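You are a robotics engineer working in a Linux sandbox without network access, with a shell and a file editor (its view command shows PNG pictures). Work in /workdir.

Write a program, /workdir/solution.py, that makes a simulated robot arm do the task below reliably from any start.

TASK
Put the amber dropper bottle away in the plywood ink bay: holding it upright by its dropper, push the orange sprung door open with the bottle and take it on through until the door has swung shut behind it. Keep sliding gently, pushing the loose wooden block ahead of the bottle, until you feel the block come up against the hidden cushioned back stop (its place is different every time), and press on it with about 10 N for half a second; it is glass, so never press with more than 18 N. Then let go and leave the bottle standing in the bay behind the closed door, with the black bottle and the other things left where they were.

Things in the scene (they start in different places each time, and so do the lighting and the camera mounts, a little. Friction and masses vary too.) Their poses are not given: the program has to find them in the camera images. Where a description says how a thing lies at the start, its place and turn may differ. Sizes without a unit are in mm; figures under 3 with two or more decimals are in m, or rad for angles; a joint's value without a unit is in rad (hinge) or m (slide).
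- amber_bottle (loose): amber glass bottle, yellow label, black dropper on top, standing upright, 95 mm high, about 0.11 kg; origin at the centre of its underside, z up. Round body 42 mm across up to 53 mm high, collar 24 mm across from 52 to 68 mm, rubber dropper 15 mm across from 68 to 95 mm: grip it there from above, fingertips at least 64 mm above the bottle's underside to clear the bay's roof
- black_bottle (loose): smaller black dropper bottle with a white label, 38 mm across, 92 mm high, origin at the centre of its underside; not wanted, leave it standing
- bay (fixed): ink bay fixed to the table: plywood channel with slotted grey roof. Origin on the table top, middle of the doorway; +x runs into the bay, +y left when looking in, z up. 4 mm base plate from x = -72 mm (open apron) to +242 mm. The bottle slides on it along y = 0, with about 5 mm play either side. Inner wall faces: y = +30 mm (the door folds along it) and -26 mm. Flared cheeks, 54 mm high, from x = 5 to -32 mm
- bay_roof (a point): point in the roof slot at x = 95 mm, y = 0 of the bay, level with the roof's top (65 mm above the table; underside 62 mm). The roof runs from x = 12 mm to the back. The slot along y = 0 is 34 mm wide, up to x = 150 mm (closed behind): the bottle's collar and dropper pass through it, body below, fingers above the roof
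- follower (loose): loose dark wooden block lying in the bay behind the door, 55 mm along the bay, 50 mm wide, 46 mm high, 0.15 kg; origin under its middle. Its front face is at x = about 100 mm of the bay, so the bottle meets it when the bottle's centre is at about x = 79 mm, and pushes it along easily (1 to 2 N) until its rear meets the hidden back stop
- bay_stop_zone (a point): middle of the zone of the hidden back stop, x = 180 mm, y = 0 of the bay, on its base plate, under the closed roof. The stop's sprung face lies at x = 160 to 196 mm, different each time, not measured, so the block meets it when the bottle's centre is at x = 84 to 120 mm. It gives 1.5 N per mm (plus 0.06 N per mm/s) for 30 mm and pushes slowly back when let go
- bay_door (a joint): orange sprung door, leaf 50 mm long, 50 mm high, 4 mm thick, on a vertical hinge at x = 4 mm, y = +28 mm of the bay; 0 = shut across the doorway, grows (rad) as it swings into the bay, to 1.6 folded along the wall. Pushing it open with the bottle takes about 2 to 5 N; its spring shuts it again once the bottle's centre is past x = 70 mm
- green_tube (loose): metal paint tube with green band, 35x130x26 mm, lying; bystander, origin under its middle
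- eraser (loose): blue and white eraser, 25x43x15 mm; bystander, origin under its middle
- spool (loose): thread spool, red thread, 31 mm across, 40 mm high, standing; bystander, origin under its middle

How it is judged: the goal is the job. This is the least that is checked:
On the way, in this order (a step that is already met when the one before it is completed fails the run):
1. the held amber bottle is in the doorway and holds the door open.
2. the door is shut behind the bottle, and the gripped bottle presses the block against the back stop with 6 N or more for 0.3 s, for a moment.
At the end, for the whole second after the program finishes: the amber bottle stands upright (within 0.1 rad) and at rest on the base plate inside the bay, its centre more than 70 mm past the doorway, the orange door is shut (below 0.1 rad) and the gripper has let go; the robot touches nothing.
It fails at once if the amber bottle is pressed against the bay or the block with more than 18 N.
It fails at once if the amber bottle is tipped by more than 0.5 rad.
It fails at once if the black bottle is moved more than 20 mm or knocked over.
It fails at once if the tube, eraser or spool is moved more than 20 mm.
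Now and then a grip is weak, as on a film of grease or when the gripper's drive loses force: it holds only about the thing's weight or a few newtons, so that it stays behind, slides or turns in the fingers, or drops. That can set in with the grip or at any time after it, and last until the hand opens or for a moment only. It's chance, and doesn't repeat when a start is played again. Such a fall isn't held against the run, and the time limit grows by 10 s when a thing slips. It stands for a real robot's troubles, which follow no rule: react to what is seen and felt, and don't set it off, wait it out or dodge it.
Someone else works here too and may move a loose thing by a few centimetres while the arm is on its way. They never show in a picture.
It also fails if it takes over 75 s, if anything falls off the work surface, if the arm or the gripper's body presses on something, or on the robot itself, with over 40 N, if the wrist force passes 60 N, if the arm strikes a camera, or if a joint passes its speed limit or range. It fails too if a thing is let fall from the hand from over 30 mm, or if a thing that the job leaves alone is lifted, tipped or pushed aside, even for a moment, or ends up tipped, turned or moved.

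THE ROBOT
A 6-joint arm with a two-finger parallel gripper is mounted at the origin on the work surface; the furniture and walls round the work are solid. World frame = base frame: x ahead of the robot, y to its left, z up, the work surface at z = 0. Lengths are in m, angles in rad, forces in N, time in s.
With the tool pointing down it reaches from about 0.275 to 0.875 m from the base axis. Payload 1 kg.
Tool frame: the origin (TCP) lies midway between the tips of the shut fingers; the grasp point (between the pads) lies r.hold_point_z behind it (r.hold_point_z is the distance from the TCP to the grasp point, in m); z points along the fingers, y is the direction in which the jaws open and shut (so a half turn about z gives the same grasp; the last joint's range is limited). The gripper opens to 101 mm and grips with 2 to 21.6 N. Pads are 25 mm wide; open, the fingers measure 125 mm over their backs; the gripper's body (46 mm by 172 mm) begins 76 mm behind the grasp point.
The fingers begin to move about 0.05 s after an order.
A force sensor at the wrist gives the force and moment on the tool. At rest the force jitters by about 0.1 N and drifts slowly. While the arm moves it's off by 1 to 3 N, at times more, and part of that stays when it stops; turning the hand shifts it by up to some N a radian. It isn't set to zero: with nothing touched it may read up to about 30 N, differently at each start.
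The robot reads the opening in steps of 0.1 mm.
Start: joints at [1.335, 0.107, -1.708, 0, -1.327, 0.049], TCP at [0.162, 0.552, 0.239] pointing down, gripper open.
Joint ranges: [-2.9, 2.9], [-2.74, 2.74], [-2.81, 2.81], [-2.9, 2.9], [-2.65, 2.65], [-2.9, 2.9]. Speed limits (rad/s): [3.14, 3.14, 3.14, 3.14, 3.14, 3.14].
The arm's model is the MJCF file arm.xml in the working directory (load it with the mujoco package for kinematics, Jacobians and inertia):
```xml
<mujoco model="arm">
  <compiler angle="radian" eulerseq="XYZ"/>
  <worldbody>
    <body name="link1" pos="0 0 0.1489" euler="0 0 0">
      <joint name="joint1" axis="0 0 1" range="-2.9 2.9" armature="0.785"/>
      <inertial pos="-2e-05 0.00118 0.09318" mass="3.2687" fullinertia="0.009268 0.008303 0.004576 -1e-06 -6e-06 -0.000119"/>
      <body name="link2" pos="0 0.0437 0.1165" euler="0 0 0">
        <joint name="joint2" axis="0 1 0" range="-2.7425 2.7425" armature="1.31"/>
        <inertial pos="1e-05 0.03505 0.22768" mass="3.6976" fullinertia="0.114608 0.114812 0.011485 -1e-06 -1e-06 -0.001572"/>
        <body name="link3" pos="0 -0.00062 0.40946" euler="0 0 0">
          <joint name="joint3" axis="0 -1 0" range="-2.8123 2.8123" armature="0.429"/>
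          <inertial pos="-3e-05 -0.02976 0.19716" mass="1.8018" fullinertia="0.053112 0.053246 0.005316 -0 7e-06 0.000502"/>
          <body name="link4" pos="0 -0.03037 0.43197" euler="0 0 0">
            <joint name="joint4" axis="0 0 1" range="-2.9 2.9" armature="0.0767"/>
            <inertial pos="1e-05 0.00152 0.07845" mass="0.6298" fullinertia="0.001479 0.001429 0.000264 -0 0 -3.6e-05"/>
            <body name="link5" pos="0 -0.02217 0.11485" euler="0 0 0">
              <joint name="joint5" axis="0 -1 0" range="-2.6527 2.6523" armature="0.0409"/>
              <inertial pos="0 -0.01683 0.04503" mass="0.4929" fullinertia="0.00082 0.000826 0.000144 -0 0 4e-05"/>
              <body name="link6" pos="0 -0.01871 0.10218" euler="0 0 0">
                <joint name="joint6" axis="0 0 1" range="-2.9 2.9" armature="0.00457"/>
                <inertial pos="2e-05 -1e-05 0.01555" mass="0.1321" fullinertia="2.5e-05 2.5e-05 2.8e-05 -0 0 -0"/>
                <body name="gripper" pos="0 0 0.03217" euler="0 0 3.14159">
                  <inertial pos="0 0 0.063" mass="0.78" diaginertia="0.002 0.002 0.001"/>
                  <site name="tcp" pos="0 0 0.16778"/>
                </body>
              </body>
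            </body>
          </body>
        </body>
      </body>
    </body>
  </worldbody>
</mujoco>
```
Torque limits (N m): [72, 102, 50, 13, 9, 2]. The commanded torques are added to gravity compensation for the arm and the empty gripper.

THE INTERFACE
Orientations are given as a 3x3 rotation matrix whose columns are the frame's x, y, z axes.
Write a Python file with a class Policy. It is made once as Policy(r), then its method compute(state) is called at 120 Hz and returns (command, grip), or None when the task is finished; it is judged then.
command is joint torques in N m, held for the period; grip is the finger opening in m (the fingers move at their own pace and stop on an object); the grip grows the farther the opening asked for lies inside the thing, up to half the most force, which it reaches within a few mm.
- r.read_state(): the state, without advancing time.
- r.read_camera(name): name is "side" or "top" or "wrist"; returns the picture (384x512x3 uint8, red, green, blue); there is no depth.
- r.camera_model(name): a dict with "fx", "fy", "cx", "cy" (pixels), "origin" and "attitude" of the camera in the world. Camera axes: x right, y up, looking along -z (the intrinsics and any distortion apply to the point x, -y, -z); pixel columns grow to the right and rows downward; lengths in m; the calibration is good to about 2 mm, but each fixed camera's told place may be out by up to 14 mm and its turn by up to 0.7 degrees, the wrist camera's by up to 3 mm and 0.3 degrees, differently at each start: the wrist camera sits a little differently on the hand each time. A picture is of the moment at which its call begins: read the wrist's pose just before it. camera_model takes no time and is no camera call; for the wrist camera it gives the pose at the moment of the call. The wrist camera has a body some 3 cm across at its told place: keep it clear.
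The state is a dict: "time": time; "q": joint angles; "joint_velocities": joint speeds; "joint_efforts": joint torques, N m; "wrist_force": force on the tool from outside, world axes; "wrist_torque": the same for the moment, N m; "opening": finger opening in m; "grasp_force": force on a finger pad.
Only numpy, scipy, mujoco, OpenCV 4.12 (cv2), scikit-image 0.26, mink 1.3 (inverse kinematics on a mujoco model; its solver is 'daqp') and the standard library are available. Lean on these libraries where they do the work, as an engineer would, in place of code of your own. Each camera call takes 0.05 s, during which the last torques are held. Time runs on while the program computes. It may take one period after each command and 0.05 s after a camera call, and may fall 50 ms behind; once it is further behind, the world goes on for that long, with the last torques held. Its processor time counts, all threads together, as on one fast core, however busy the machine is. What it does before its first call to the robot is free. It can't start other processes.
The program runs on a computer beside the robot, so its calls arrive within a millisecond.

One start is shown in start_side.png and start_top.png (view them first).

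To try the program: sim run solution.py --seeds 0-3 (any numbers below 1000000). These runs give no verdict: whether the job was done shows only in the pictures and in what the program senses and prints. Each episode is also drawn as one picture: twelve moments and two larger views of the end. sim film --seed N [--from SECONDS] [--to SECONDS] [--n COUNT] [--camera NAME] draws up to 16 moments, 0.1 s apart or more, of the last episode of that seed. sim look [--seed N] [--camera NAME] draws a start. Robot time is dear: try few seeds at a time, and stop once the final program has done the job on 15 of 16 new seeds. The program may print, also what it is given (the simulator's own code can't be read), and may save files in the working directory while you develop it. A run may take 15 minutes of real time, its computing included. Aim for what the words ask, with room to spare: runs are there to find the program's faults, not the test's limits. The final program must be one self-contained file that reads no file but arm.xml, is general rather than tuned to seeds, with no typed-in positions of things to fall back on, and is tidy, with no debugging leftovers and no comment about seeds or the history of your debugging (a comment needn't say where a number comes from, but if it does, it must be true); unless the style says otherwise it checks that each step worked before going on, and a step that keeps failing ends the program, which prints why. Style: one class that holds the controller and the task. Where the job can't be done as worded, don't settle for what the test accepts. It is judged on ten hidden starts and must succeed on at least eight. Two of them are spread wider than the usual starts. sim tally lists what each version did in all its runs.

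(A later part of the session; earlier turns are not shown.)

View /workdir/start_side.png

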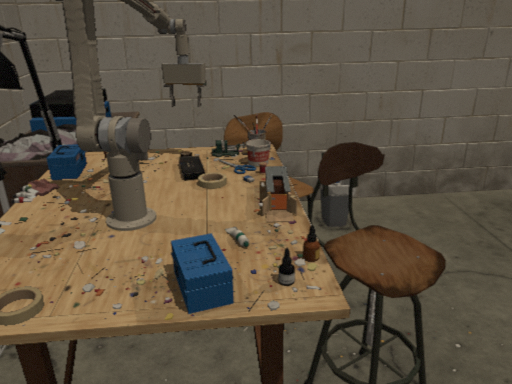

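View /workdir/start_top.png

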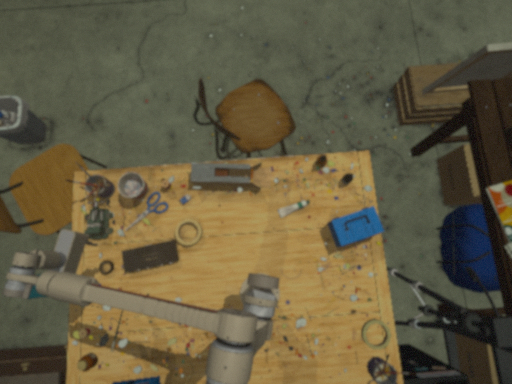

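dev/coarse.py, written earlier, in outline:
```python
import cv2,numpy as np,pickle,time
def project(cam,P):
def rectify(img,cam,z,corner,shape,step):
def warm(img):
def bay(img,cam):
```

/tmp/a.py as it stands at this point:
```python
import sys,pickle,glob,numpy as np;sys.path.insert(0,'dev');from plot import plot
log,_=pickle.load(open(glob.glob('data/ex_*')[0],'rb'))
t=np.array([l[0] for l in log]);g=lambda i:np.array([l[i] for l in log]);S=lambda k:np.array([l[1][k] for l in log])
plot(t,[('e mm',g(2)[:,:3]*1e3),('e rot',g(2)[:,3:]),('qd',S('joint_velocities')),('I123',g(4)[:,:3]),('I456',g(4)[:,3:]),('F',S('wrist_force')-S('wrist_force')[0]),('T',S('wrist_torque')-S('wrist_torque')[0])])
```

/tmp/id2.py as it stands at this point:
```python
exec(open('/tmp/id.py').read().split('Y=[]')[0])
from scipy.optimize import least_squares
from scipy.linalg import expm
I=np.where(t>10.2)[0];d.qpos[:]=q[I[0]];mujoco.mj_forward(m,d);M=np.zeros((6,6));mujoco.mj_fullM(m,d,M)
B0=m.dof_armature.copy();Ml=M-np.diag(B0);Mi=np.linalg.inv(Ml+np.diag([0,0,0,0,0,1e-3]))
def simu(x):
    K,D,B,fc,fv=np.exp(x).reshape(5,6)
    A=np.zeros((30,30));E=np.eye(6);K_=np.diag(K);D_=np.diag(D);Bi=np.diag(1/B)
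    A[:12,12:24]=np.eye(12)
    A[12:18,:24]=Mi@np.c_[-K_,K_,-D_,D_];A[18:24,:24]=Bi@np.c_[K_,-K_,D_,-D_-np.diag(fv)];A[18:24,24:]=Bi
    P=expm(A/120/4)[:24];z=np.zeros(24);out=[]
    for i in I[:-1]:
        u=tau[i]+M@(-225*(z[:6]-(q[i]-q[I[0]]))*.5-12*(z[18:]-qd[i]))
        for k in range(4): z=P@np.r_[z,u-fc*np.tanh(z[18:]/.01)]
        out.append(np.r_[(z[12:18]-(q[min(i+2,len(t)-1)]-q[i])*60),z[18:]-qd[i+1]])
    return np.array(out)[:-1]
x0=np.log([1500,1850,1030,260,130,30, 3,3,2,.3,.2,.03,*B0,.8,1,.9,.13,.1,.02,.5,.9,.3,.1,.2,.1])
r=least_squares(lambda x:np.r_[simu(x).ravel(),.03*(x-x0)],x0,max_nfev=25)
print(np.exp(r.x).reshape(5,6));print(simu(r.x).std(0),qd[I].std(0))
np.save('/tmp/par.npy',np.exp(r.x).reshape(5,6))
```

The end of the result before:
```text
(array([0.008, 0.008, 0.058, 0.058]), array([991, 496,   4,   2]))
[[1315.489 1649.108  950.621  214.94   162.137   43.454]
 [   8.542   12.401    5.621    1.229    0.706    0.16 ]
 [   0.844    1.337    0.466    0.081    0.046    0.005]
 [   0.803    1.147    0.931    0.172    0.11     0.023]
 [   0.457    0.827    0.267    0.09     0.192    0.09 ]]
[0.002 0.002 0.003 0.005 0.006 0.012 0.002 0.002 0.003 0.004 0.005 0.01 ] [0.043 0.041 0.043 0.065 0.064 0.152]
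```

```bash
cd /workdir; cat > /tmp/tune.py <<'E'
exec(open('/tmp/id.py').read().split('Y=[]')[0])
from scipy.linalg import expm
K,D,B,fc,fv=np.load('/tmp/par.npy');B0=m.dof_armature.copy()
def plant(qq,ks):
    d.qpos[:]=qq;mujoco.mj_forward(m,d);M=np.zeros((6,6));mujoco.mj_fullM(m,d,M);Mi=np.linalg.inv(M-np.diag(B0)+np.diag([0,0,0,0,0,1e-3]))
    A=np.zeros((30,30));K_=np.diag(K*ks);D_=np.diag(D*ks);Bi=np.diag(1/B)
    A[:12,12:24]=np.eye(12);A[12:18,:24]=Mi@np.c_[-K_,K_,-D_,D_];A[18:24,:24]=Bi@np.c_[K_,-K_,D_,-D_-np.diag(fv)];A[18:24,24:]=Bi
    return expm(A/120)[:24]
Ps=[plant(q[i],ks) for i in (0,500,620,1080) for ks in (.75,1.2)]
def ev(kp,kd,ki,kl):
    out=[]
    for P in Ps:
        A=np.zeros((36,36));A[:24,:24]=P[:,:24]
        U=np.zeros((6,36));U[:,:6]=-np.diag(kp+kl*120);U[:,18:24]=-np.diag(kd);U[:,24:30]=-np.diag(ki);U[:,30:]=np.diag(kl*120)
        A[:24]+=P[:,24:]@U;A[24:30,24:30]=np.eye(6);A[24:30,:6]=np.eye(6)/120;A[30:,:6]=np.eye(6)
        s=np.log(np.linalg.eigvals(A).astype(complex)+1e-12)*120;z=-s.real/abs(s);i=z.argmin();out.append((z[i],abs(s[i])))
    return min(out)
for kp,kd in (([400,640,280,25,17,1.3],[43,68,30,2.7,1.8,.14]),([600,900,450,70,50,5],[60,90,35,5,3.5,.25]),([700,1000,500,80,60,8],[80,120,45,7,4.5,.4]),([500,700,400,70,50,6],[70,100,40,6,4,.3]),([900,1200,650,100,80,8],[80,120,45,7,4.5,.4])):
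    kp,kd=np.array(kp),np.array(kd)
    for f in (0,.1,-.1,-.2):print(kp,f,np.round(ev(kp,kd,kp*4,kd*f),2))
E
python /tmp/tune.py
```

```text
(array([0.008, 0.008, 0.058, 0.058]), array([991, 496,   4,   2]))
[400.  640.  280.   25.   17.    1.3] 0 [ 0.31 87.82]
[400.  640.  280.   25.   17.    1.3] 0.1 [ 0.29 86.83]
[400.  640.  280.   25.   17.    1.3] -0.1 [  0.33 151.36]
[400.  640.  280.   25.   17.    1.3] -0.2 [ 0.22 13.1 ]
[600 900 450  70  50   5] 0 [ 0.15 18.32]
[600 900 450  70  50   5] 0.1 [ 0.19 19.67]
[600 900 450  70  50   5] -0.1 [ 0.11 17.22]
[600 900 450  70  50   5] -0.2 [ 0.05 16.39]
[ 700 1000  500   80   60    8] 0 [ 0.12 19.64]
[ 700 1000  500   80   60    8] 0.1 [ 0.14 21.82]
[ 700 1000  500   80   60    8] -0.1 [ 0.09 18.41]
[ 700 1000  500   80   60    8] -0.2 [ 0.05 17.33]
[500 700 400  70  50   6] 0 [ 0.22 19.93]
[500 700 400  70  50   6] 0.1 [ 0.23 38.79]
[500 700 400  70  50   6] -0.1 [ 0.19 17.46]
[500 700 400  70  50   6] -0.2 [ 0.14 16.12]
[ 900 1200  650  100   80    8] 0 [ 0.04 20.08]
[ 900 1200  650  100   80    8] 0.1 [ 0.07 21.12]
[ 900 1200  650  100   80    8] -0.1 [ 0.01 19.14]
[ 900 1200  650  100   80    8] -0.2 [-0.03 18.32]
```

```bash
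cd /workdir; cat > /tmp/r.py <<'E'
import sys,pickle,glob,numpy as np,cv2;sys.path.insert(0,'dev');from coarse import *
_,pics=pickle.load(open(glob.glob('data/ex_*')[0],'rb'))
n,cam,img,p,R=pics[1]
r=rectify(img,cam,.065,np.array([.40,-.12]),(400,800),.0005)
w=rectify(warm(img),cam,.065,np.array([.40,-.12]),(400,800),.0005)
w=np.repeat(np.clip(w*600+50,0,255).astype(np.uint8)[...,None],3,2)
z=lambda a:cv2.resize((255*(a/255)**.6).astype(np.uint8),(400,400),interpolation=cv2.INTER_CUBIC)
c=np.vstack([z(pics[3][2][35:135,395:495]),z(pics[4][2][110:210,210:310])]);e=np.vstack([z(pics[5][2][155:255,210:310]),z(pics[5][2][150:250,0:100])])
cv2.imwrite('/tmp/r.png',np.hstack([r,w,c,e])[...,::-1]);print(cam['origin'])
E
python /tmp/r.py
```

View /tmp/r.png

```text
[0.50172397 0.07280258 0.30808462]
```

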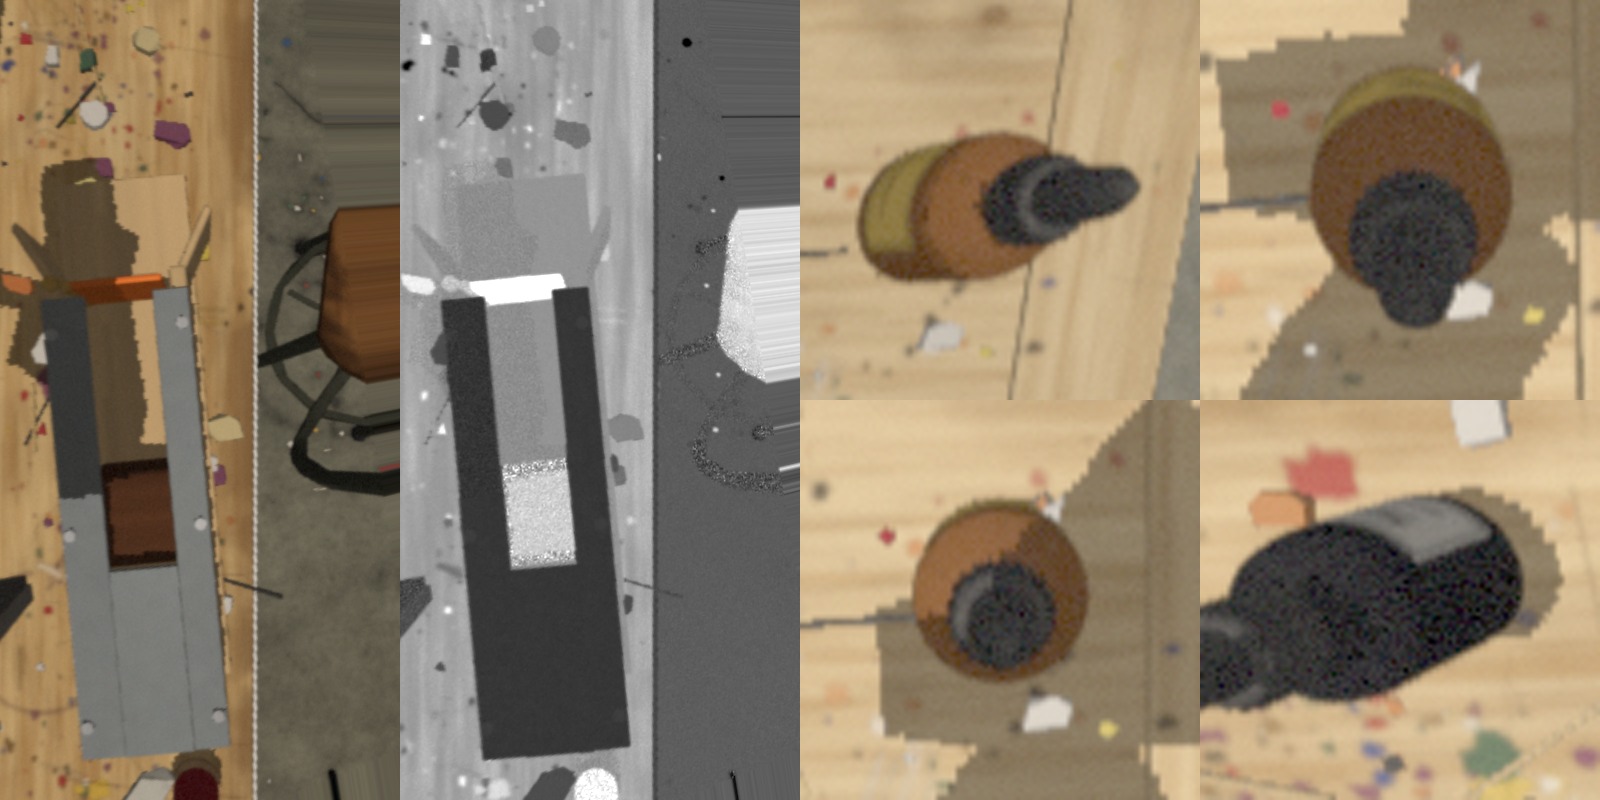

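```bash
cd /workdir; cat > solution.py <<'E'
"""Put the amber dropper bottle away in the ink bay.

The top camera gives rough places and the wrist camera exact ones.  The bottle is
gripped with the jaws in line with the bay, so that it is pushed by a pad and not by
friction.  It is carried low, round the other things, slid in through the door and
pressed on the back stop under force control.

The task is a generator: each `yield` hands one control period to the arm's servo.
"""
from collections import deque, namedtuple

import cv2
import mink
import mujoco
import numpy as np
from scipy.ndimage import distance_transform_edt, gaussian_filter1d
from scipy.optimize import minimize
from scipy.spatial.transform import Rotation
from skimage.feature import peak_local_max
from skimage.graph import route_through_array
from skimage.measure import label, regionprops

PERIOD = 1 / 120

# Joint servo.  The joints are elastic, which limits the gains.
KP = np.array([450, 650, 350, 60, 45, 6.0])
KD = np.array([55, 80, 35, 5, 3.2, 0.3])
KI = 4 * KP
DRY_FRICTION = np.array([0.65, 0.9, 0.75, 0.12, 0.09, 0.02])
TORQUE_LIMIT = np.array([72, 102, 50, 13, 9, 2.0])
REACH = (0.29, 0.85)

# Bottle outlines as (height, radius) rings: body, collar, dropper.
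AMBER = (((0.001, 0.021), (0.042, 0.021), (0.049, 0.017)),
         ((0.053, 0.012), (0.067, 0.012)),
         ((0.068, 0.0075), (0.089, 0.006), (0.094, 0.003)))
BLACK = (((0.001, 0.019), (0.040, 0.019), (0.047, 0.015)),
         ((0.051, 0.011), (0.065, 0.011)),
         ((0.066, 0.007), (0.086, 0.006), (0.091, 0.003)))
BOTTLE_RADIUS = 0.021
DROPPER_WIDTH = 0.015

# The bay, in its own frame.
PLATE_TOP = 0.004
ROOF_TOP = 0.065
DOOR_TOP = 0.054
ROOF = np.array([[12, 39], [12, 17], [150, 17], [150, -17],
                 [12, -17], [12, -35], [242, -35], [242, 39]]) / 1000
FOOTPRINT = np.array([[-36, 60], [-36, 46], [0, 24], [0, -24], [-36, -44], [-36, -58],
                      [0, -42], [250, -42], [250, 46], [0, 46]]) / 1000
APRON_END, APRON_HALF_WIDTH = -0.072, 0.040
ENTRY_X = -0.042            # bottle on the apron, clear of door and cheeks
PAST_DOOR_X = 0.076         # bottle clear of the door's swing
DEEPEST_X = 0.140           # the stop must have been felt by here

# Heights: of the fingertips above the bottle's underside, of the underside when
# carried, and of the fingertips above the table for the various views.
GRIP_HEIGHT = 0.070
CARRY_LOW, CARRY_HIGH, SLIDE_GAP = 0.012, 0.110, 0.0005
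HOVER_Z, BAY_VIEW_Z, SURVEY_Z = 0.120, 0.170, 0.290

JAWS_WIDE, JAWS_READY, JAWS_SHUT = 0.100, 0.038, 0.0
PRESS_FORCE, PRESS_TIME = 10.0, 0.7
DOOR_FORCE_LIMIT, PRESS_FORCE_LIMIT = 11.0, 14.0
ATTEMPTS = 6

View = namedtuple("View", "camera image warmth brightness usable_rows")
Grid = namedtuple("Grid", "corner step size")


class Retry(Exception):
    """A step went wrong in a way that another attempt may put right."""


class GiveUp(Exception):
    """The job cannot be finished."""


class Policy:
    def __init__(self, r):
        cv2.setNumThreads(1)
        self.r = r
        self.model = mujoco.MjModel.from_xml_path("arm.xml")
        self.data = mujoco.MjData(self.model)
        self.ik = mink.Configuration(self.model)
        self.ik_task = mink.FrameTask("tcp", "site", position_cost=1.0, orientation_cost=0.3)
        self.ik_limits = [mink.ConfigurationLimit(self.model)]

        self.time = None
        self.integral = np.zeros(6)
        self.speed_ref = np.zeros(6)
        self.accel_ref = np.zeros(6)
        self.coasting = False
        self.jaws = JAWS_WIDE
        self.forces = deque(maxlen=24)
        self.pad_forces = deque(maxlen=6)
        self.force_zero = np.zeros(3)

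        self.bay = None             # x, y, heading
        self.hand_yaw = None
        self.amber = None           # x, y
        self.black = None
        self.clutter = None         # Grid and mask of what a carried bottle must avoid
        self.in_hand = None         # bottle's x, y from the TCP, as seen when gripped
        self.held_opening = None
        self.held_pad_force = None
        self.task = self._task()

    # ------------------------------------------------------------------ control

    def compute(self, state):
        dt = self._sense(state)
        try:
            next(self.task)
        except StopIteration:
            return None
        return self._servo(dt), self.jaws

    def _sense(self, state):
        self.state = state
        self.data.qpos[:] = state["q"]
        mujoco.mj_forward(self.model, self.data)
        self.tcp = self.data.site("tcp").xpos.copy()
        self.attitude = self.data.site("tcp").xmat.reshape(3, 3).copy()
        self.forces.append(np.array(state["wrist_force"]))
        self.pad_forces.append(state["grasp_force"])
        if self.time is None:
            self.time = state["time"] - PERIOD
            self.ik.update(np.array(state["q"]))
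            self.goal, self.goal_turn = self.tcp.copy(), Rotation.from_matrix(self.attitude)
        self.dt = max(state["time"] - self.time, PERIOD)
        self.time = state["time"]
        return self.dt

    def _servo(self, dt):
        """Joint PID with inertia and friction feed-forward, following the goal pose."""
        self.ik_task.set_target(mink.SE3.from_rotation_and_translation(
            mink.SO3.from_matrix(self.goal_turn.as_matrix()), self.goal))
        speed = mink.solve_ik(self.ik, [self.ik_task], dt, "daqp", damping=1e-6, limits=self.ik_limits)
        self.ik.integrate_inplace(speed, dt)
        self.accel_ref += 0.3 * (np.clip((speed - self.speed_ref) / dt, -6, 6) - self.accel_ref)
        self.speed_ref = speed

        error = self.ik.q - self.state["q"]
        self.integral = np.clip(self.integral + KI * error * PERIOD, -0.6 * TORQUE_LIMIT, 0.6 * TORQUE_LIMIT)
        inertial = np.zeros(6)
        mujoco.mj_mulM(self.model, self.data, inertial, self.accel_ref)
        torque = KP * error + self.integral + inertial + DRY_FRICTION * np.tanh(speed / 0.01)
        if not self.coasting:
            torque += KD * (speed - self.state["joint_velocities"])
        return np.clip(torque, -TORQUE_LIMIT, TORQUE_LIMIT)

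    def _force(self):
        """Smoothed force on the tool since the last tare."""
        return np.mean(list(self.forces)[-5:], axis=0) - self.force_zero

    def _push(self):
        """Force with which the hand pushes into the bay."""
        return -self._force()[:2] @ self._bay_axes()[0]

    def _tare(self):
        yield from self._wait(0.3)
        self.force_zero = np.mean(self.forces, axis=0)

    def _wait(self, seconds):
        end = self.time + seconds
        while self.time < end:
            yield

    def _settle(self, tolerance=0.0008):
        end = self.time + 1.0
        yield from self._wait(0.15)
        while self.time < end and np.linalg.norm(self.goal - self.tcp) > tolerance:
            yield

    def _follow(self, points, speed, check=None, watch=False):
        """Run the TCP along a polyline, turning to the working yaw on the way.

        `check` is called every period and may raise Retry; with `watch`, the held
        bottle is also looked at a few times a second.
        """
        path = np.vstack([self.goal, points])
        along = np.r_[0, np.cumsum(np.linalg.norm(np.diff(path, axis=0), axis=1))]
        start_turn = self.goal_turn
        turn = (Rotation.from_euler("xz", [np.pi, self.hand_yaw]) * start_turn.inv()).as_rotvec()
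        ramp = 0.3 + 1.2 * speed
        cruise = max(along[-1] / speed, np.linalg.norm(turn), ramp)
        clock = np.linspace(0, cruise + ramp, 400)
        pace = np.sin(np.pi / 2 * np.clip(np.minimum(clock, clock[-1] - clock) / ramp, 0, 1)) ** 2
        progress = np.cumsum(pace) / pace.sum()
        start = looked = self.time
        share = 0.0
        while share < 1 - 1e-9:
            share = np.interp(self.time - start, clock, progress)
            self.goal = np.array([np.interp(share * along[-1], along, axis) for axis in path.T])
            self.goal_turn = Rotation.from_rotvec(share * turn) * start_turn
            if self.coasting:
                self._check_in_hand(self._photograph("wrist"))
                looked = self.time
            elif watch and self.time > looked + 0.25:
                self.coasting = True
            yield
            if check:
                check()
        self.coasting = False

    def _move(self, xy, z, speed, check=None):
        if not REACH[0] - 0.015 < np.linalg.norm(xy) < REACH[1]:
            raise GiveUp(f"the place {np.round(xy, 3)} is out of reach")
        yield from self._follow([[*xy, z]], speed, check)

    def _move_camera_over(self, xy, z):
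        camera = self.r.camera_model("wrist")["origin"]
        ahead = ((camera - self.tcp) @ self.attitude)[0]
        place = xy - ahead * self._axes(self.hand_yaw)[0]
        place *= np.clip(np.linalg.norm(place), *REACH) / np.linalg.norm(place)
        if np.linalg.norm(place - self.goal[:2]) > 0.08:
            yield from self._move(place, max(z, self.goal[2]), 0.35)
        yield from self._move(place, z, 0.2)
        yield from self._settle(0.002)

    def _open(self, width):
        self.jaws = width
        end = self.time + 2.0
        while self.state["opening"] < width - 0.003:
            if self.time > end:
                raise GiveUp("the fingers do not open")
            yield

    # ----------------------------------------------------------------- geometry

    @staticmethod
    def _axes(yaw):
        """Rows: the x and y axes of a frame turned by yaw."""
        return np.array([[np.cos(yaw), np.sin(yaw)], [-np.sin(yaw), np.cos(yaw)]])

    def _bay_axes(self):
        return self._axes(self.bay[2])

    def _from_bay(self, xy):
        return self.bay[:2] + np.asarray(xy) @ self._bay_axes()

    def _to_bay(self, xy):
        return (xy - self.bay[:2]) @ self._bay_axes().T

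    def _depth(self):
        """How far the held bottle is past the doorway."""
        return self._to_bay(self.tcp[:2] + self.in_hand)[0]

    def _apron_margin(self, xy):
        """How far a place lies inside the base plate's outline (negative: outside)."""
        x, y = self._to_bay(xy)
        return min(x - APRON_END, APRON_HALF_WIDTH - abs(y))

    def _floor(self, xy):
        return PLATE_TOP if self._apron_margin(xy) > 0 else 0.0

    @staticmethod
    def _at_height(xy, z):
        return np.concatenate([xy, np.full(xy.shape[:-1] + (1,), z)], axis=-1)

    @staticmethod
    def _project(camera, points):
        x, y, z = np.moveaxis((points - camera["origin"]) @ camera["attitude"], -1, 0)
        return np.stack([camera["cx"] - camera["fx"] * x / z, camera["cy"] + camera["fy"] * y / z], axis=-1)

    @staticmethod
    def _grid(centre, half_width, step):
        return Grid(np.asarray(centre) - half_width, step, int(2 * half_width / step))

    # ------------------------------------------------------------------- vision

    def _look(self, name="wrist"):
        """Take a picture, leaving damping out of the torque that is held meanwhile."""
        self.coasting = True
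        yield
        view = self._photograph(name)
        yield
        return view

    def _photograph(self, name):
        camera = self.r.camera_model(name)
        image = self.r.read_camera(name).astype(np.float32)
        self.coasting = False
        rows = image.shape[0]
        if name == "wrist":
            rows = int(self._project(camera, self.tcp + 0.0135 * self.attitude[:, 0])[1])
        return self._view(camera, image, rows)

    @staticmethod
    def _view(camera, image, usable_rows):
        """Warmth (red over blue) tells wood and amber from grey and black, even in shadow."""
        red, green, blue = cv2.split(image)
        warmth = (red - blue) / (red + green + blue + 30)
        return View(camera, image, warmth, np.log(green + 10), usable_rows)

    @staticmethod
    def _sample(channel, pixels):
        return cv2.remap(channel, np.atleast_3d(pixels).astype(np.float32), None,
                         cv2.INTER_LINEAR, borderMode=cv2.BORDER_REPLICATE)

    def _rectify(self, view, channel, grid, z):
        """Resample a picture on a level grid at height z; what is not seen is zero."""
        cells = np.float32([[0, 0], [1, 0], [1, 1], [0, 1]]) * grid.size
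        pixels = self._project(view.camera, self._at_height(grid.corner + cells * grid.step, z))
        warp = cv2.getPerspectiveTransform(cells, np.float32(pixels))
        return cv2.warpPerspective(channel[:view.usable_rows], warp, (grid.size, grid.size),
                                   flags=cv2.INTER_LINEAR | cv2.WARP_INVERSE_MAP)

    @staticmethod
    def _woodness(warmth):
        return np.clip((warmth - 0.03) / 0.13, 0, 1)

    def _match_roof(self, view, grid, headings):
        """Search for a grey slotted roof with wood in the slot and round it."""
        wood = self._woodness(self._rectify(view, view.warmth, grid, ROOF_TOP))
        middle = np.array([0.12, 0.0])
        half = int(0.16 / grid.step)
        cells = np.dstack(np.meshgrid(*[np.arange(-half, half + 1) * grid.step] * 2))
        best_score, best = -np.inf, None
        for heading in headings:
            x, y = np.moveaxis(cells @ self._axes(heading).T + middle, -1, 0)
            y = np.abs(y)
            slot = (x > 0) & (x < 0.146) & (y < 0.013)
            roof = (x > 0.014) & (x < 0.240) & (y < 0.033) & ((x > 0.154) | (y > 0.020))
            rim = (abs(x - 0.115) < 0.145) & (y < 0.055) & ((abs(x - 0.127) > 0.121) | (y > 0.041))
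            kernel = (slot / slot.sum() + rim / rim.sum()) / 2 - roof / roof.sum()
            _, score, _, cell = cv2.minMaxLoc(cv2.filter2D(wood, -1, np.float32(kernel)))
            if score > best_score:
                origin = grid.corner + np.array(cell) * grid.step - middle @ self._axes(heading)
                best_score, best = score, np.array([*origin, heading])
            yield from self._wait(1.5 * PERIOD)
        return best, best_score

    def _fit_roof(self, view, pose):
        """Refine the bay's pose on the roof's edges; also return their mean contrast."""
        points, normals = [], []
        for a, b in zip(ROOF, np.roll(ROOF, -1, axis=0)):
            length = np.linalg.norm(b - a)
            stations = np.arange(0.004, length - 0.003, 0.003)[:, None]
            points.append(a + stations * (b - a) / length)
            normals.append(np.tile([b[1] - a[1], a[0] - b[0]] / length, (len(stations), 1)))
        points, normals = np.vstack(points), np.vstack(normals)
        units = np.array([0.001, 0.001, 0.008])

        def contrast(trial, wood, gap):
            sides = trial[:2] + np.stack([points + gap * normals, points - gap * normals]) @ self._axes(trial[2])
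            outer, inner = self._sample(wood, self._project(view.camera, self._at_height(sides, ROOF_TOP)))
            return float(np.mean(outer - inner))

        for blur, gap in ((3.0, 0.003), (1.0, 0.001)):
            wood = cv2.GaussianBlur(self._woodness(view.warmth), (0, 0), blur)
            fit = minimize(lambda step: -contrast(pose + step * units, wood, gap), np.zeros(3), method="Nelder-Mead",
                           options=dict(initial_simplex=np.vstack([np.zeros(3), blur * np.eye(3)]),
                                        xatol=0.05, fatol=1e-3, maxfev=150))
            pose = pose + fit.x * units
            yield from self._wait(3 * PERIOD)
        return pose, contrast(pose, wood, 0.0025)

    def _dark_spots(self, view, grid, count):
        """Bottle-sized dark spots with wood round them, the reddest first."""
        image = self._rectify(view, view.image, grid, 0.05)
        flat = self._view(None, image, grid.size)
        sigma = 0.008 / grid.step
        offsets = [np.round(self._axes(a)[0] * 0.034 / grid.step).astype(int) for a in np.arange(12) * np.pi / 6]

        def surround(channel):
            channel = cv2.blur(channel, (3, 3))
            return np.sort([np.roll(channel, offset, (0, 1)) for offset in offsets], axis=0)[4]

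        yield from self._wait(PERIOD)
        darkness = surround(flat.brightness) - cv2.GaussianBlur(flat.brightness, (0, 0), sigma)
        yield from self._wait(2 * PERIOD)
        darkness *= (surround(flat.warmth) > 0.11) & (image[..., 0] > 0)
        yield from self._wait(2 * PERIOD)
        peaks = peak_local_max(darkness, int(0.02 / grid.step), threshold_abs=0.25, num_peaks=count)
        redness = cv2.GaussianBlur((image[..., 0] - image[..., 1]) / (image.sum(-1) + 30), (0, 0), 1.5 * sigma)
        peaks = sorted(map(tuple, peaks), key=lambda peak: -(darkness[peak] + 10 * redness[peak]))
        return [grid.corner + np.array(peak[::-1]) * grid.step for peak in peaks]

    def _outline(self, view, shape, base):
        """A standing bottle's visible edges: 3D points, outward image normals, is-cap flags."""
        circle = np.array([self._axes(a)[0] for a in np.linspace(0, 2 * np.pi, 40, endpoint=False)])
        hulls, points, normals, is_cap = [], [], [], []
        for index, part in reversed(list(enumerate(shape))):
            rings = base + np.vstack([self._at_height(radius * circle, z) for z, radius in part])
            pixels = np.float32(self._project(view.camera, rings))
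            order = cv2.convexHull(pixels, returnPoints=False)[:, 0]
            order = np.r_[order, order[0]]
            along = np.r_[0, np.cumsum(np.linalg.norm(np.diff(pixels[order], axis=0), axis=1))]
            stations = np.linspace(0, along[-1], (48, 28, 20)[index], endpoint=False)
            edge = np.column_stack([np.interp(stations, along, axis) for axis in rings[order].T])
            flat = self._project(view.camera, edge)
            tangent = np.roll(flat, -1, axis=0) - np.roll(flat, 1, axis=0)
            normal = tangent[:, ::-1] * [1, -1] / np.linalg.norm(tangent, axis=1, keepdims=True)
            hulls.append(pixels[order])
            points.append(edge)
            normals.append(normal)
            is_cap.append(np.full(len(edge), index > 0))
        owner = np.concatenate([np.full(len(edge), k) for k, edge in enumerate(points)])
        points, normals, is_cap = np.vstack(points), np.vstack(normals), np.concatenate(is_cap)
        pixels = self._project(view.camera, points)
        seen = np.array([all(cv2.pointPolygonTest(hulls[k], tuple(pixel), False) < 0 for k in (0, 1) if k != own)
                         for pixel, own in zip(pixels, owner)])
        return points[seen], normals[seen], is_cap[seen]

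    def _fit_bottle(self, view, shape, xy, z, span=0.016, held=False, cap_only=False):
        """Slide a bottle's outline over the picture; return the best place and a score up to 1."""
        for step, reach in ((0.002, span), (0.0007, 0.0028), (0.0002, 0.0008)):
            points, normals, is_cap = self._outline(view, shape, np.array([*xy, z]))
            columns, rows = self._project(view.camera, points).T
            last_row = view.usable_rows if held else view.usable_rows + 40
            keep = (columns > 2) & (columns < view.image.shape[1] - 3) & (rows > 2) & (rows < last_row - 2)
            if cap_only or shape is BLACK:
                keep &= is_cap if cap_only else ~is_cap
            if keep.sum() < 15:
                return xy, 0.0
            ticks = np.arange(-reach, reach + step / 2, step)
            shifts = np.dstack(np.meshgrid(ticks, ticks)).reshape(-1, 2)
            pixels = self._project(view.camera, points[keep] + self._at_height(shifts, 0)[:, None])
            gap = normals[keep] * (2.0 if step > 0.001 else 1.2)
            cooler, darker = (self._sample(channel, pixels + gap) - self._sample(channel, pixels - gap)
                              for channel in (view.warmth, view.brightness))
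            if shape is AMBER:
                cooler = cooler * np.where(is_cap[keep], 1, -1.5)
            scores = np.mean(np.tanh(cooler / 0.15) + np.tanh(darker / 0.6), axis=1) / 2
            xy = xy + shifts[scores.argmax()]
        return xy, float(scores.max())

    def _find_bottles(self, view, centre, half_width):
        """Update both bottles' places from a wrist picture; return whether the amber one was seen."""
        spots = yield from self._dark_spots(view, self._grid(centre, half_width, 0.004), 6)
        found = {AMBER: (None, 0.42), BLACK: (None, 0.42)}
        for spot in spots:
            fits = {}
            for shape in found:
                fits[shape] = self._fit_bottle(view, shape, spot, self._floor(spot) if shape is AMBER else 0.0)
                yield from self._wait(1.5 * PERIOD)
            shape = max(fits, key=lambda kind: fits[kind][1])
            if fits[shape][1] > found[shape][1]:
                found[shape] = fits[shape]
        if found[BLACK][0] is not None:
            self.black = found[BLACK][0]
        if found[AMBER][0] is not None:
            self.amber = found[AMBER][0]
        return found[AMBER][0] is not None

    def _map_clutter(self, view, centre):
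        """Mark every large patch that is not bare table, the two bottles aside."""
        grid = self._grid(centre, 0.36, 0.004)
        warmth = view.warmth.copy()
        for shape, xy in ((AMBER, self.amber), (BLACK, self.black)):
            if xy is not None:
                pixels = self._project(view.camera, self._outline(view, shape, np.array([*xy, 0]))[0])
                hull = cv2.convexHull(np.int32(np.round(pixels)))
                cv2.fillConvexPoly(warmth, hull, 1.0)
                cv2.polylines(warmth, [hull], True, 1.0, 3)
        mask = np.uint8(self._rectify(view, warmth, grid, 0.012) < 0.10)
        patches = label(cv2.morphologyEx(mask, cv2.MORPH_OPEN, np.ones((3, 3), np.uint8)))
        large = [patch.label for patch in regionprops(patches) if patch.area * grid.step ** 2 > 0.0008]
        self.clutter = grid, np.isin(patches, large)

    def _door_is_shut(self, view):
        """Whether the free half of the door's orange top edge lies across the doorway."""
        edge = np.dstack(np.meshgrid(np.arange(0.002, 0.0061, 0.001), np.linspace(-0.016, -0.002, 8)))
        pixels = self._project(view.camera, self._at_height(self._from_bay(edge), DOOR_TOP))
        red, green, blue = cv2.split(self._sample(view.image, pixels))
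        return np.median((red - green) / (red + green + blue + 30), axis=0).max() > 0.19

    # ------------------------------------------------------------------- checks

    def _see_in_hand(self, view):
        guess = self.tcp[:2] + self.in_hand
        xy, score = self._fit_bottle(view, AMBER, guess, self.tcp[2] - GRIP_HEIGHT, span=0.008, held=True)
        return xy - self.tcp[:2], score

    def _check_in_hand(self, view):
        offset, score = self._see_in_hand(view)
        if score < 0.25 or np.linalg.norm(offset - self.in_hand) > 0.0022:
            raise Retry("the bottle has slipped in the fingers")

    def _check_grip(self):
        if max(self.pad_forces) < 0.5 * self.held_pad_force:
            raise Retry("the grip has gone weak")
        if abs(self.state["opening"] - self.held_opening) > 0.003:
            raise Retry("the bottle has shifted between the pads")

    def _guard(self, limit, holding=True):
        def check():
            if holding:
                self._check_grip()
            if np.linalg.norm(self._force()) > limit:
                raise Retry("the way is blocked")
        return check

    # --------------------------------------------------------------------- task

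    def _task(self):
        try:
            yield from self._wait(0.5)
            top = yield from self._look("top")
            table = self._grid([0.0, 0.0], REACH[1], 0.005)
            spots = yield from self._dark_spots(top, table, 5)
            yield from self._locate_bay(top, table)
            yield from self._survey(spots)
            yield from self._repeat(self._bring_through_door, self._recover_outside)
            yield from self._repeat(self._press_on_stop, self._recover_inside)
            yield from self._let_go()
            print("Done: the bottle stands in the bay behind the closed door.")
        except (GiveUp, Retry) as reason:
            print(f"Stopped: {reason}.")

    def _repeat(self, step, recover):
        for attempt in range(1, ATTEMPTS + 1):
            try:
                yield from step()
                return
            except Retry as reason:
                print(f"{self.time:.1f} s: {reason}")
                self.coasting = False
                yield from recover()
                if attempt == ATTEMPTS:
                    raise GiveUp(f"{reason}, after {ATTEMPTS} attempts")

    def _face_bay(self):
        """Jaws in line with the bay, camera on the side away from the base."""
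        side = np.sign(self._bay_axes()[1] @ self.bay[:2])
        self.hand_yaw = self.bay[2] + side * np.pi / 2

    def _locate_bay(self, top, table):
        self.bay, score = yield from self._match_roof(top, table, np.radians(np.arange(0, 360, 8)))
        if score < 0.45:
            raise GiveUp("the top camera does not show the bay")
        for attempt in range(4):
            self._face_bay()
            middle = self._from_bay([0.10, 0.0])
            yield from self._move_camera_over(middle, BAY_VIEW_Z)
            view = yield from self._look()
            pose = self.bay
            if attempt % 2 == 0:
                pose, _ = yield from self._match_roof(view, self._grid(middle, 0.24, 0.003),
                                                      self.bay[2] + np.linspace(-0.16, 0.16, 9))
            pose, contrast = yield from self._fit_roof(view, pose)
            change = np.abs(pose - self.bay)
            if contrast > 0.6:
                self.bay = pose
                if attempt > 0 and np.all(change < [0.002, 0.002, 0.015]):
                    self._face_bay()
                    return
        raise GiveUp("the wrist camera gives no steady fix on the bay")

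    def _survey(self, spots):
        """Look down on the ground between the bay and each likely spot until the bottle is found."""
        entry = self._from_bay([ENTRY_X, 0.0])
        for spot in spots:
            centre = (spot + entry) / 2
            yield from self._move_camera_over(centre + 0.015 * self._axes(self.hand_yaw)[0], SURVEY_Z)
            view = yield from self._look()
            if (yield from self._find_bottles(view, centre, 0.36)):
                self._map_clutter(view, centre)
                yield from self._wait(3 * PERIOD)
                return
        raise GiveUp("the amber bottle is nowhere to be seen")

    def _bring_through_door(self):
        entry = self._from_bay([ENTRY_X, 0.0])
        yield from self._pick()
        on_edge = -BOTTLE_RADIUS < self._apron_margin(self.amber) < 0.003
        yield from self._carry(entry)
        if on_edge:
            raise Retry("the bottle stood on the apron's edge and may be held askew")
        slide_z = PLATE_TOP + SLIDE_GAP + GRIP_HEIGHT
        yield from self._move(entry - self.in_hand, slide_z, 0.03, self._guard(8.0))
        yield from self._settle()
        self._check_in_hand((yield from self._look()))
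        yield from self._tare()
        yield from self._move(self._from_bay([PAST_DOOR_X, 0.0]) - self.in_hand, slide_z, 0.03,
                              self._guard(DOOR_FORCE_LIMIT))
        yield from self._settle()
        for _ in range(8):
            if self._door_is_shut((yield from self._look())):
                return
            yield from self._wait(0.25)
        raise Retry("the door has not shut behind the bottle")

    def _pick(self):
        """Centre over the bottle, which may have been moved, come down round its dropper and grip."""
        self.jaws = JAWS_READY
        for _ in range(5):
            yield from self._move(self.amber, HOVER_Z, 0.25)
            yield from self._settle(0.0015)
            view = yield from self._look()
            if not (yield from self._find_bottles(view, self.amber, 0.16)):
                yield from self._survey([self.amber])
            elif np.linalg.norm(self.amber - self.tcp[:2]) < 0.006:
                break
        else:
            raise Retry("the bottle is not where it was seen")
        floor = self._floor(self.amber)
        yield from self._tare()
        yield from self._follow([[*self.amber, HOVER_Z - 0.015], [*self.amber, floor + GRIP_HEIGHT]], 0.06,
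                                self._guard(5.0, holding=False))
        yield from self._settle()
        self.in_hand = self.amber - self.tcp[:2]
        self.in_hand, score = self._see_in_hand((yield from self._look()))
        if score < 0.3 or np.linalg.norm(self.in_hand) > 0.005:
            raise Retry("the dropper is not between the fingers")
        yield from self._grip()
        self.in_hand, _ = self._see_in_hand((yield from self._look()))

    def _grip(self):
        self.jaws = JAWS_SHUT
        end = self.time + 1.5
        while self.time < end and min(self.pad_forces) < 5.0:
            yield
        yield from self._wait(0.25)
        self.held_opening, self.held_pad_force = self.state["opening"], np.mean(self.pad_forces)
        if abs(self.held_opening - DROPPER_WIDTH) > 0.004:
            raise Retry("the fingers have not closed on the dropper")
        if self.held_pad_force < 7.0:
            raise Retry("the grip is weak")

    def _plan_route(self, start, end):
        """A low route that keeps well clear of everything, or None if there is no room."""
        grid, clutter = self.clutter

        def cell(xy):
            return np.clip(np.round((xy - grid.corner) / grid.step), 0, grid.size - 1).astype(np.int32)

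        blocked = np.uint8(clutter)
        cv2.fillPoly(blocked, [cell(self._from_bay(FOOTPRINT))], 1)
        places = grid.corner + np.dstack(np.meshgrid(*[np.arange(grid.size) * grid.step] * 2))
        room = distance_transform_edt(blocked == 0) * grid.step
        if self.black is not None:
            room = np.minimum(room, np.linalg.norm(places - self.black, axis=-1) - BOTTLE_RADIUS)
        room = np.minimum(room - BOTTLE_RADIUS, np.linalg.norm(places, axis=-1) - REACH[0])
        cost = 1 + 5 * np.exp(np.minimum((0.015 - room) / 0.006, 10))
        cells, _ = route_through_array(cost, tuple(cell(start)[::-1]), tuple(cell(end)[::-1]))
        cells = np.array(cells)
        gaps = room[tuple(cells.T)]
        if gaps.min() < min(0.005, gaps[0] - 0.001, gaps[-1] - 0.001):
            return None
        route = np.vstack([start, places[tuple(cells[1:-1].T)], end])
        mirrored = np.pad(route, ((12, 12), (0, 0)), mode="reflect", reflect_type="odd")
        return gaussian_filter1d(mirrored, 3, axis=0)[12:-12]

    def _carry(self, entry):
        """Lift the bottle a little and take it over the apron, watching that it comes along."""
        route = self._plan_route(self.goal[:2] + self.in_hand, entry)
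        yield from self._wait(3 * PERIOD)
        yield from self._move(self.goal[:2], CARRY_LOW + GRIP_HEIGHT, 0.04, self._check_grip)
        yield from self._settle()
        self._check_in_hand((yield from self._look()))
        yield from self._tare()
        if route is None:
            yield from self._move(self.goal[:2], CARRY_HIGH + GRIP_HEIGHT, 0.12)
            yield from self._move(entry - self.in_hand, CARRY_HIGH + GRIP_HEIGHT, 0.2)
            yield from self._move(entry - self.in_hand, CARRY_LOW + GRIP_HEIGHT, 0.08)
        else:
            yield from self._follow(self._at_height(route - self.in_hand, CARRY_LOW + GRIP_HEIGHT), 0.08,
                                    self._guard(7.0), watch=True)

    def _recover_outside(self):
        """Stand the bottle down clear of the door, let go and rise for a fresh look."""
        if self.jaws == JAWS_SHUT and self.state["opening"] > 0.005:
            if self._depth() > ENTRY_X + 0.01 and self._apron_margin(self.tcp[:2]) > 0:
                if self._depth() > PAST_DOOR_X - 0.008 and self._door_is_shut((yield from self._look())):
                    return
                yield from self._move(self._from_bay([ENTRY_X, 0.0]) - self.in_hand, self.goal[2], 0.04)
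            self.amber = self.tcp[:2] + self.in_hand
            yield from self._set_down(self._floor(self.amber))
        yield from self._open(JAWS_READY)
        yield from self._wait(0.2)
        yield from self._move(self.goal[:2], max(HOVER_Z, self.goal[2]), 0.12)

    def _set_down(self, floor):
        yield from self._tare()
        while self.goal[2] > floor + GRIP_HEIGHT and self._force()[2] < 2.5:
            self.goal = self.goal - [0, 0, 0.015 * self.dt]
            yield

    def _press_on_stop(self):
        """Slide on until the stop is felt, then hold the wanted force on it."""
        if self.jaws != JAWS_SHUT:
            yield from self._grip()
        yield from self._tare()
        inward = np.array([*self._bay_axes()[0], 0.0])
        guard = self._guard(PRESS_FORCE_LIMIT)
        speed, pressed, end = 0.0, 0.0, self.time + 12.0
        while pressed < PRESS_TIME:
            guard()
            if self._depth() > DEEPEST_X or self.time > end:
                raise Retry("no steady press on the back stop")
            shortfall = PRESS_FORCE - self._push()
            speed += 0.1 * (np.clip(0.002 * shortfall, -0.014, 0.014) - speed)
            self.goal = self.goal + speed * self.dt * inward
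            pressed = pressed + self.dt if abs(shortfall) < 1.0 else 0.0
            yield
        print(f"Pressed with {self._push():.1f} N, {1000 * self._depth():.0f} mm into the bay.")

    def _ease_off(self):
        """Back away until the stop no longer pushes on the bottle."""
        back = max(self._depth() - 0.013, PAST_DOOR_X + 0.002)
        yield from self._move(self._from_bay([min(back, self._depth()), 0.0]) - self.in_hand, self.goal[2], 0.015)
        yield from self._settle()

    def _recover_inside(self):
        yield from self._ease_off()
        yield from self._open(JAWS_READY)
        yield from self._wait(0.2)

    def _let_go(self):
        yield from self._ease_off()
        yield from self._set_down(PLATE_TOP)
        left_at = self.tcp[:2] + self.in_hand
        yield from self._open(JAWS_READY)
        yield from self._move(self.goal[:2], HOVER_Z, 0.08)
        yield from self._move_camera_over(self._from_bay([0.05, 0.0]), BAY_VIEW_Z)
        view = yield from self._look()
        xy, score = self._fit_bottle(view, AMBER, left_at, PLATE_TOP, cap_only=True)
        if score < 0.25 or self._to_bay(xy)[0] < 0.070:
            raise GiveUp("the bottle is not seen standing in the bay")
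        if not self._door_is_shut(view):
            raise GiveUp("the door is not seen shut")
E
cat > dev/off.py <<'E'
import sys,pickle,glob,numpy as np,cv2,time
sys.path.insert(0,'.');import solution as S
np.set_printoptions(precision=4,suppress=True,linewidth=200)
P=S.Policy(None);P.time=0
def run(g):
    mx=0
    try:
        while True: t=time.process_time();next(g);mx=max(mx,time.process_time()-t);P.time+=1/120
    except StopIteration as e: run.mx=max(mx,time.process_time()-t);return e.value
def view(pic):
    n,cam,img,p,R=pic[:5];rows=384 if n!='wrist' else int(P._project(cam,p+.0135*R[:,0])[1]);return P._view(cam,img.astype(np.float32),rows)
def overlay(v,shape,xy,z,k=5,h=50):
    pts,nr,cap=P._outline(v,shape,np.array([*xy,z]));px=P._project(v.camera,pts);c=np.round(px.mean(0)).astype(int)
    im=cv2.getRectSubPix((255*(v.image/255)**.6).astype(np.uint8),(2*h+1,2*h+1),tuple(map(float,c)));im=cv2.resize(im,None,fx=k,fy=k,interpolation=cv2.INTER_CUBIC)
    for p,n in zip(px,nr):
        a=(p-c+h+.5)*k;cv2.line(im,tuple(a.astype(int)),tuple((a+n*4).astype(int)),(0,255,255));cv2.circle(im,tuple(a.astype(int)),1,(0,255,0),-1)
    return im
E
cat > /tmp/t.py <<'E'
exec(open('dev/off.py').read())
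_,pics=pickle.load(open(glob.glob('data/ex_*')[0],'rb'))
V=[view(p) for p in pics];table=P._grid([0,0],.85,.005)
print(run(P._dark_spots(V[0],table,5)),run.mx);t=P.time
P.bay,s=run(P._match_roof(V[0],table,np.radians(np.arange(0,360,8))));print(P.bay,s,run.mx,P.time-t)
p,s=run(P._match_roof(V[1],P._grid(P._from_bay([.1,0]),.24,.003),P.bay[2]+np.linspace(-.16,.16,9)));print(p,s,run.mx)
P.bay,s=run(P._fit_roof(V[1],p));print(P.bay,s,run.mx,P._door_is_shut(V[1]),P._door_is_shut(V[2]))
ims=[]
for v in V[3:]:
    print(run(P._find_bottles(v,np.array([.46,-.3]),.3)),P.amber,P.black,run.mx)
    for sh,xy in((S.AMBER,P.amber),(S.BLACK,P.black)):
        print([round(P._fit_bottle(v,k,xy,0)[1],2) for k in (S.AMBER,S.BLACK)]);ims.append(overlay(v,sh,xy,0))
cv2.imwrite('/tmp/r.png',np.vstack([np.hstack(ims[::2]),np.hstack(ims[1::2])])[...,::-1])
E
python /tmp/t.py
```

View /tmp/r.png

```text
[array([-0.17,  0.62]), array([ 0.465, -0.405]), array([ 0.475, -0.215]), array([0.06 , 0.105]), array([-0.105,  0.575])] 0.022077015999999894
[0.4708 0.0101 1.5359] 0.8579302430152893 0.010393263000000097 0.7499999999999996
[0.4545 0.0118 1.4559] 0.9017835855484009 0.003145493999999971
[0.458  0.0149 1.4785] 0.9401898980140686 0.006246796999999971 True True
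True [ 0.4669 -0.4052] [ 0.4765 -0.2147] 0.006472808000000052
[0.71, 0.21]
[0.12, 0.72]
True [ 0.4667 -0.4051] [ 0.4767 -0.2133] 0.006138427000000002
[0.66, 0.21]
[0.24, 0.7]
True [ 0.4662 -0.4053] [ 0.4778 -0.2204] 0.005796187000000064
[0.62, 0.23]
[0.15, 0.69]
```

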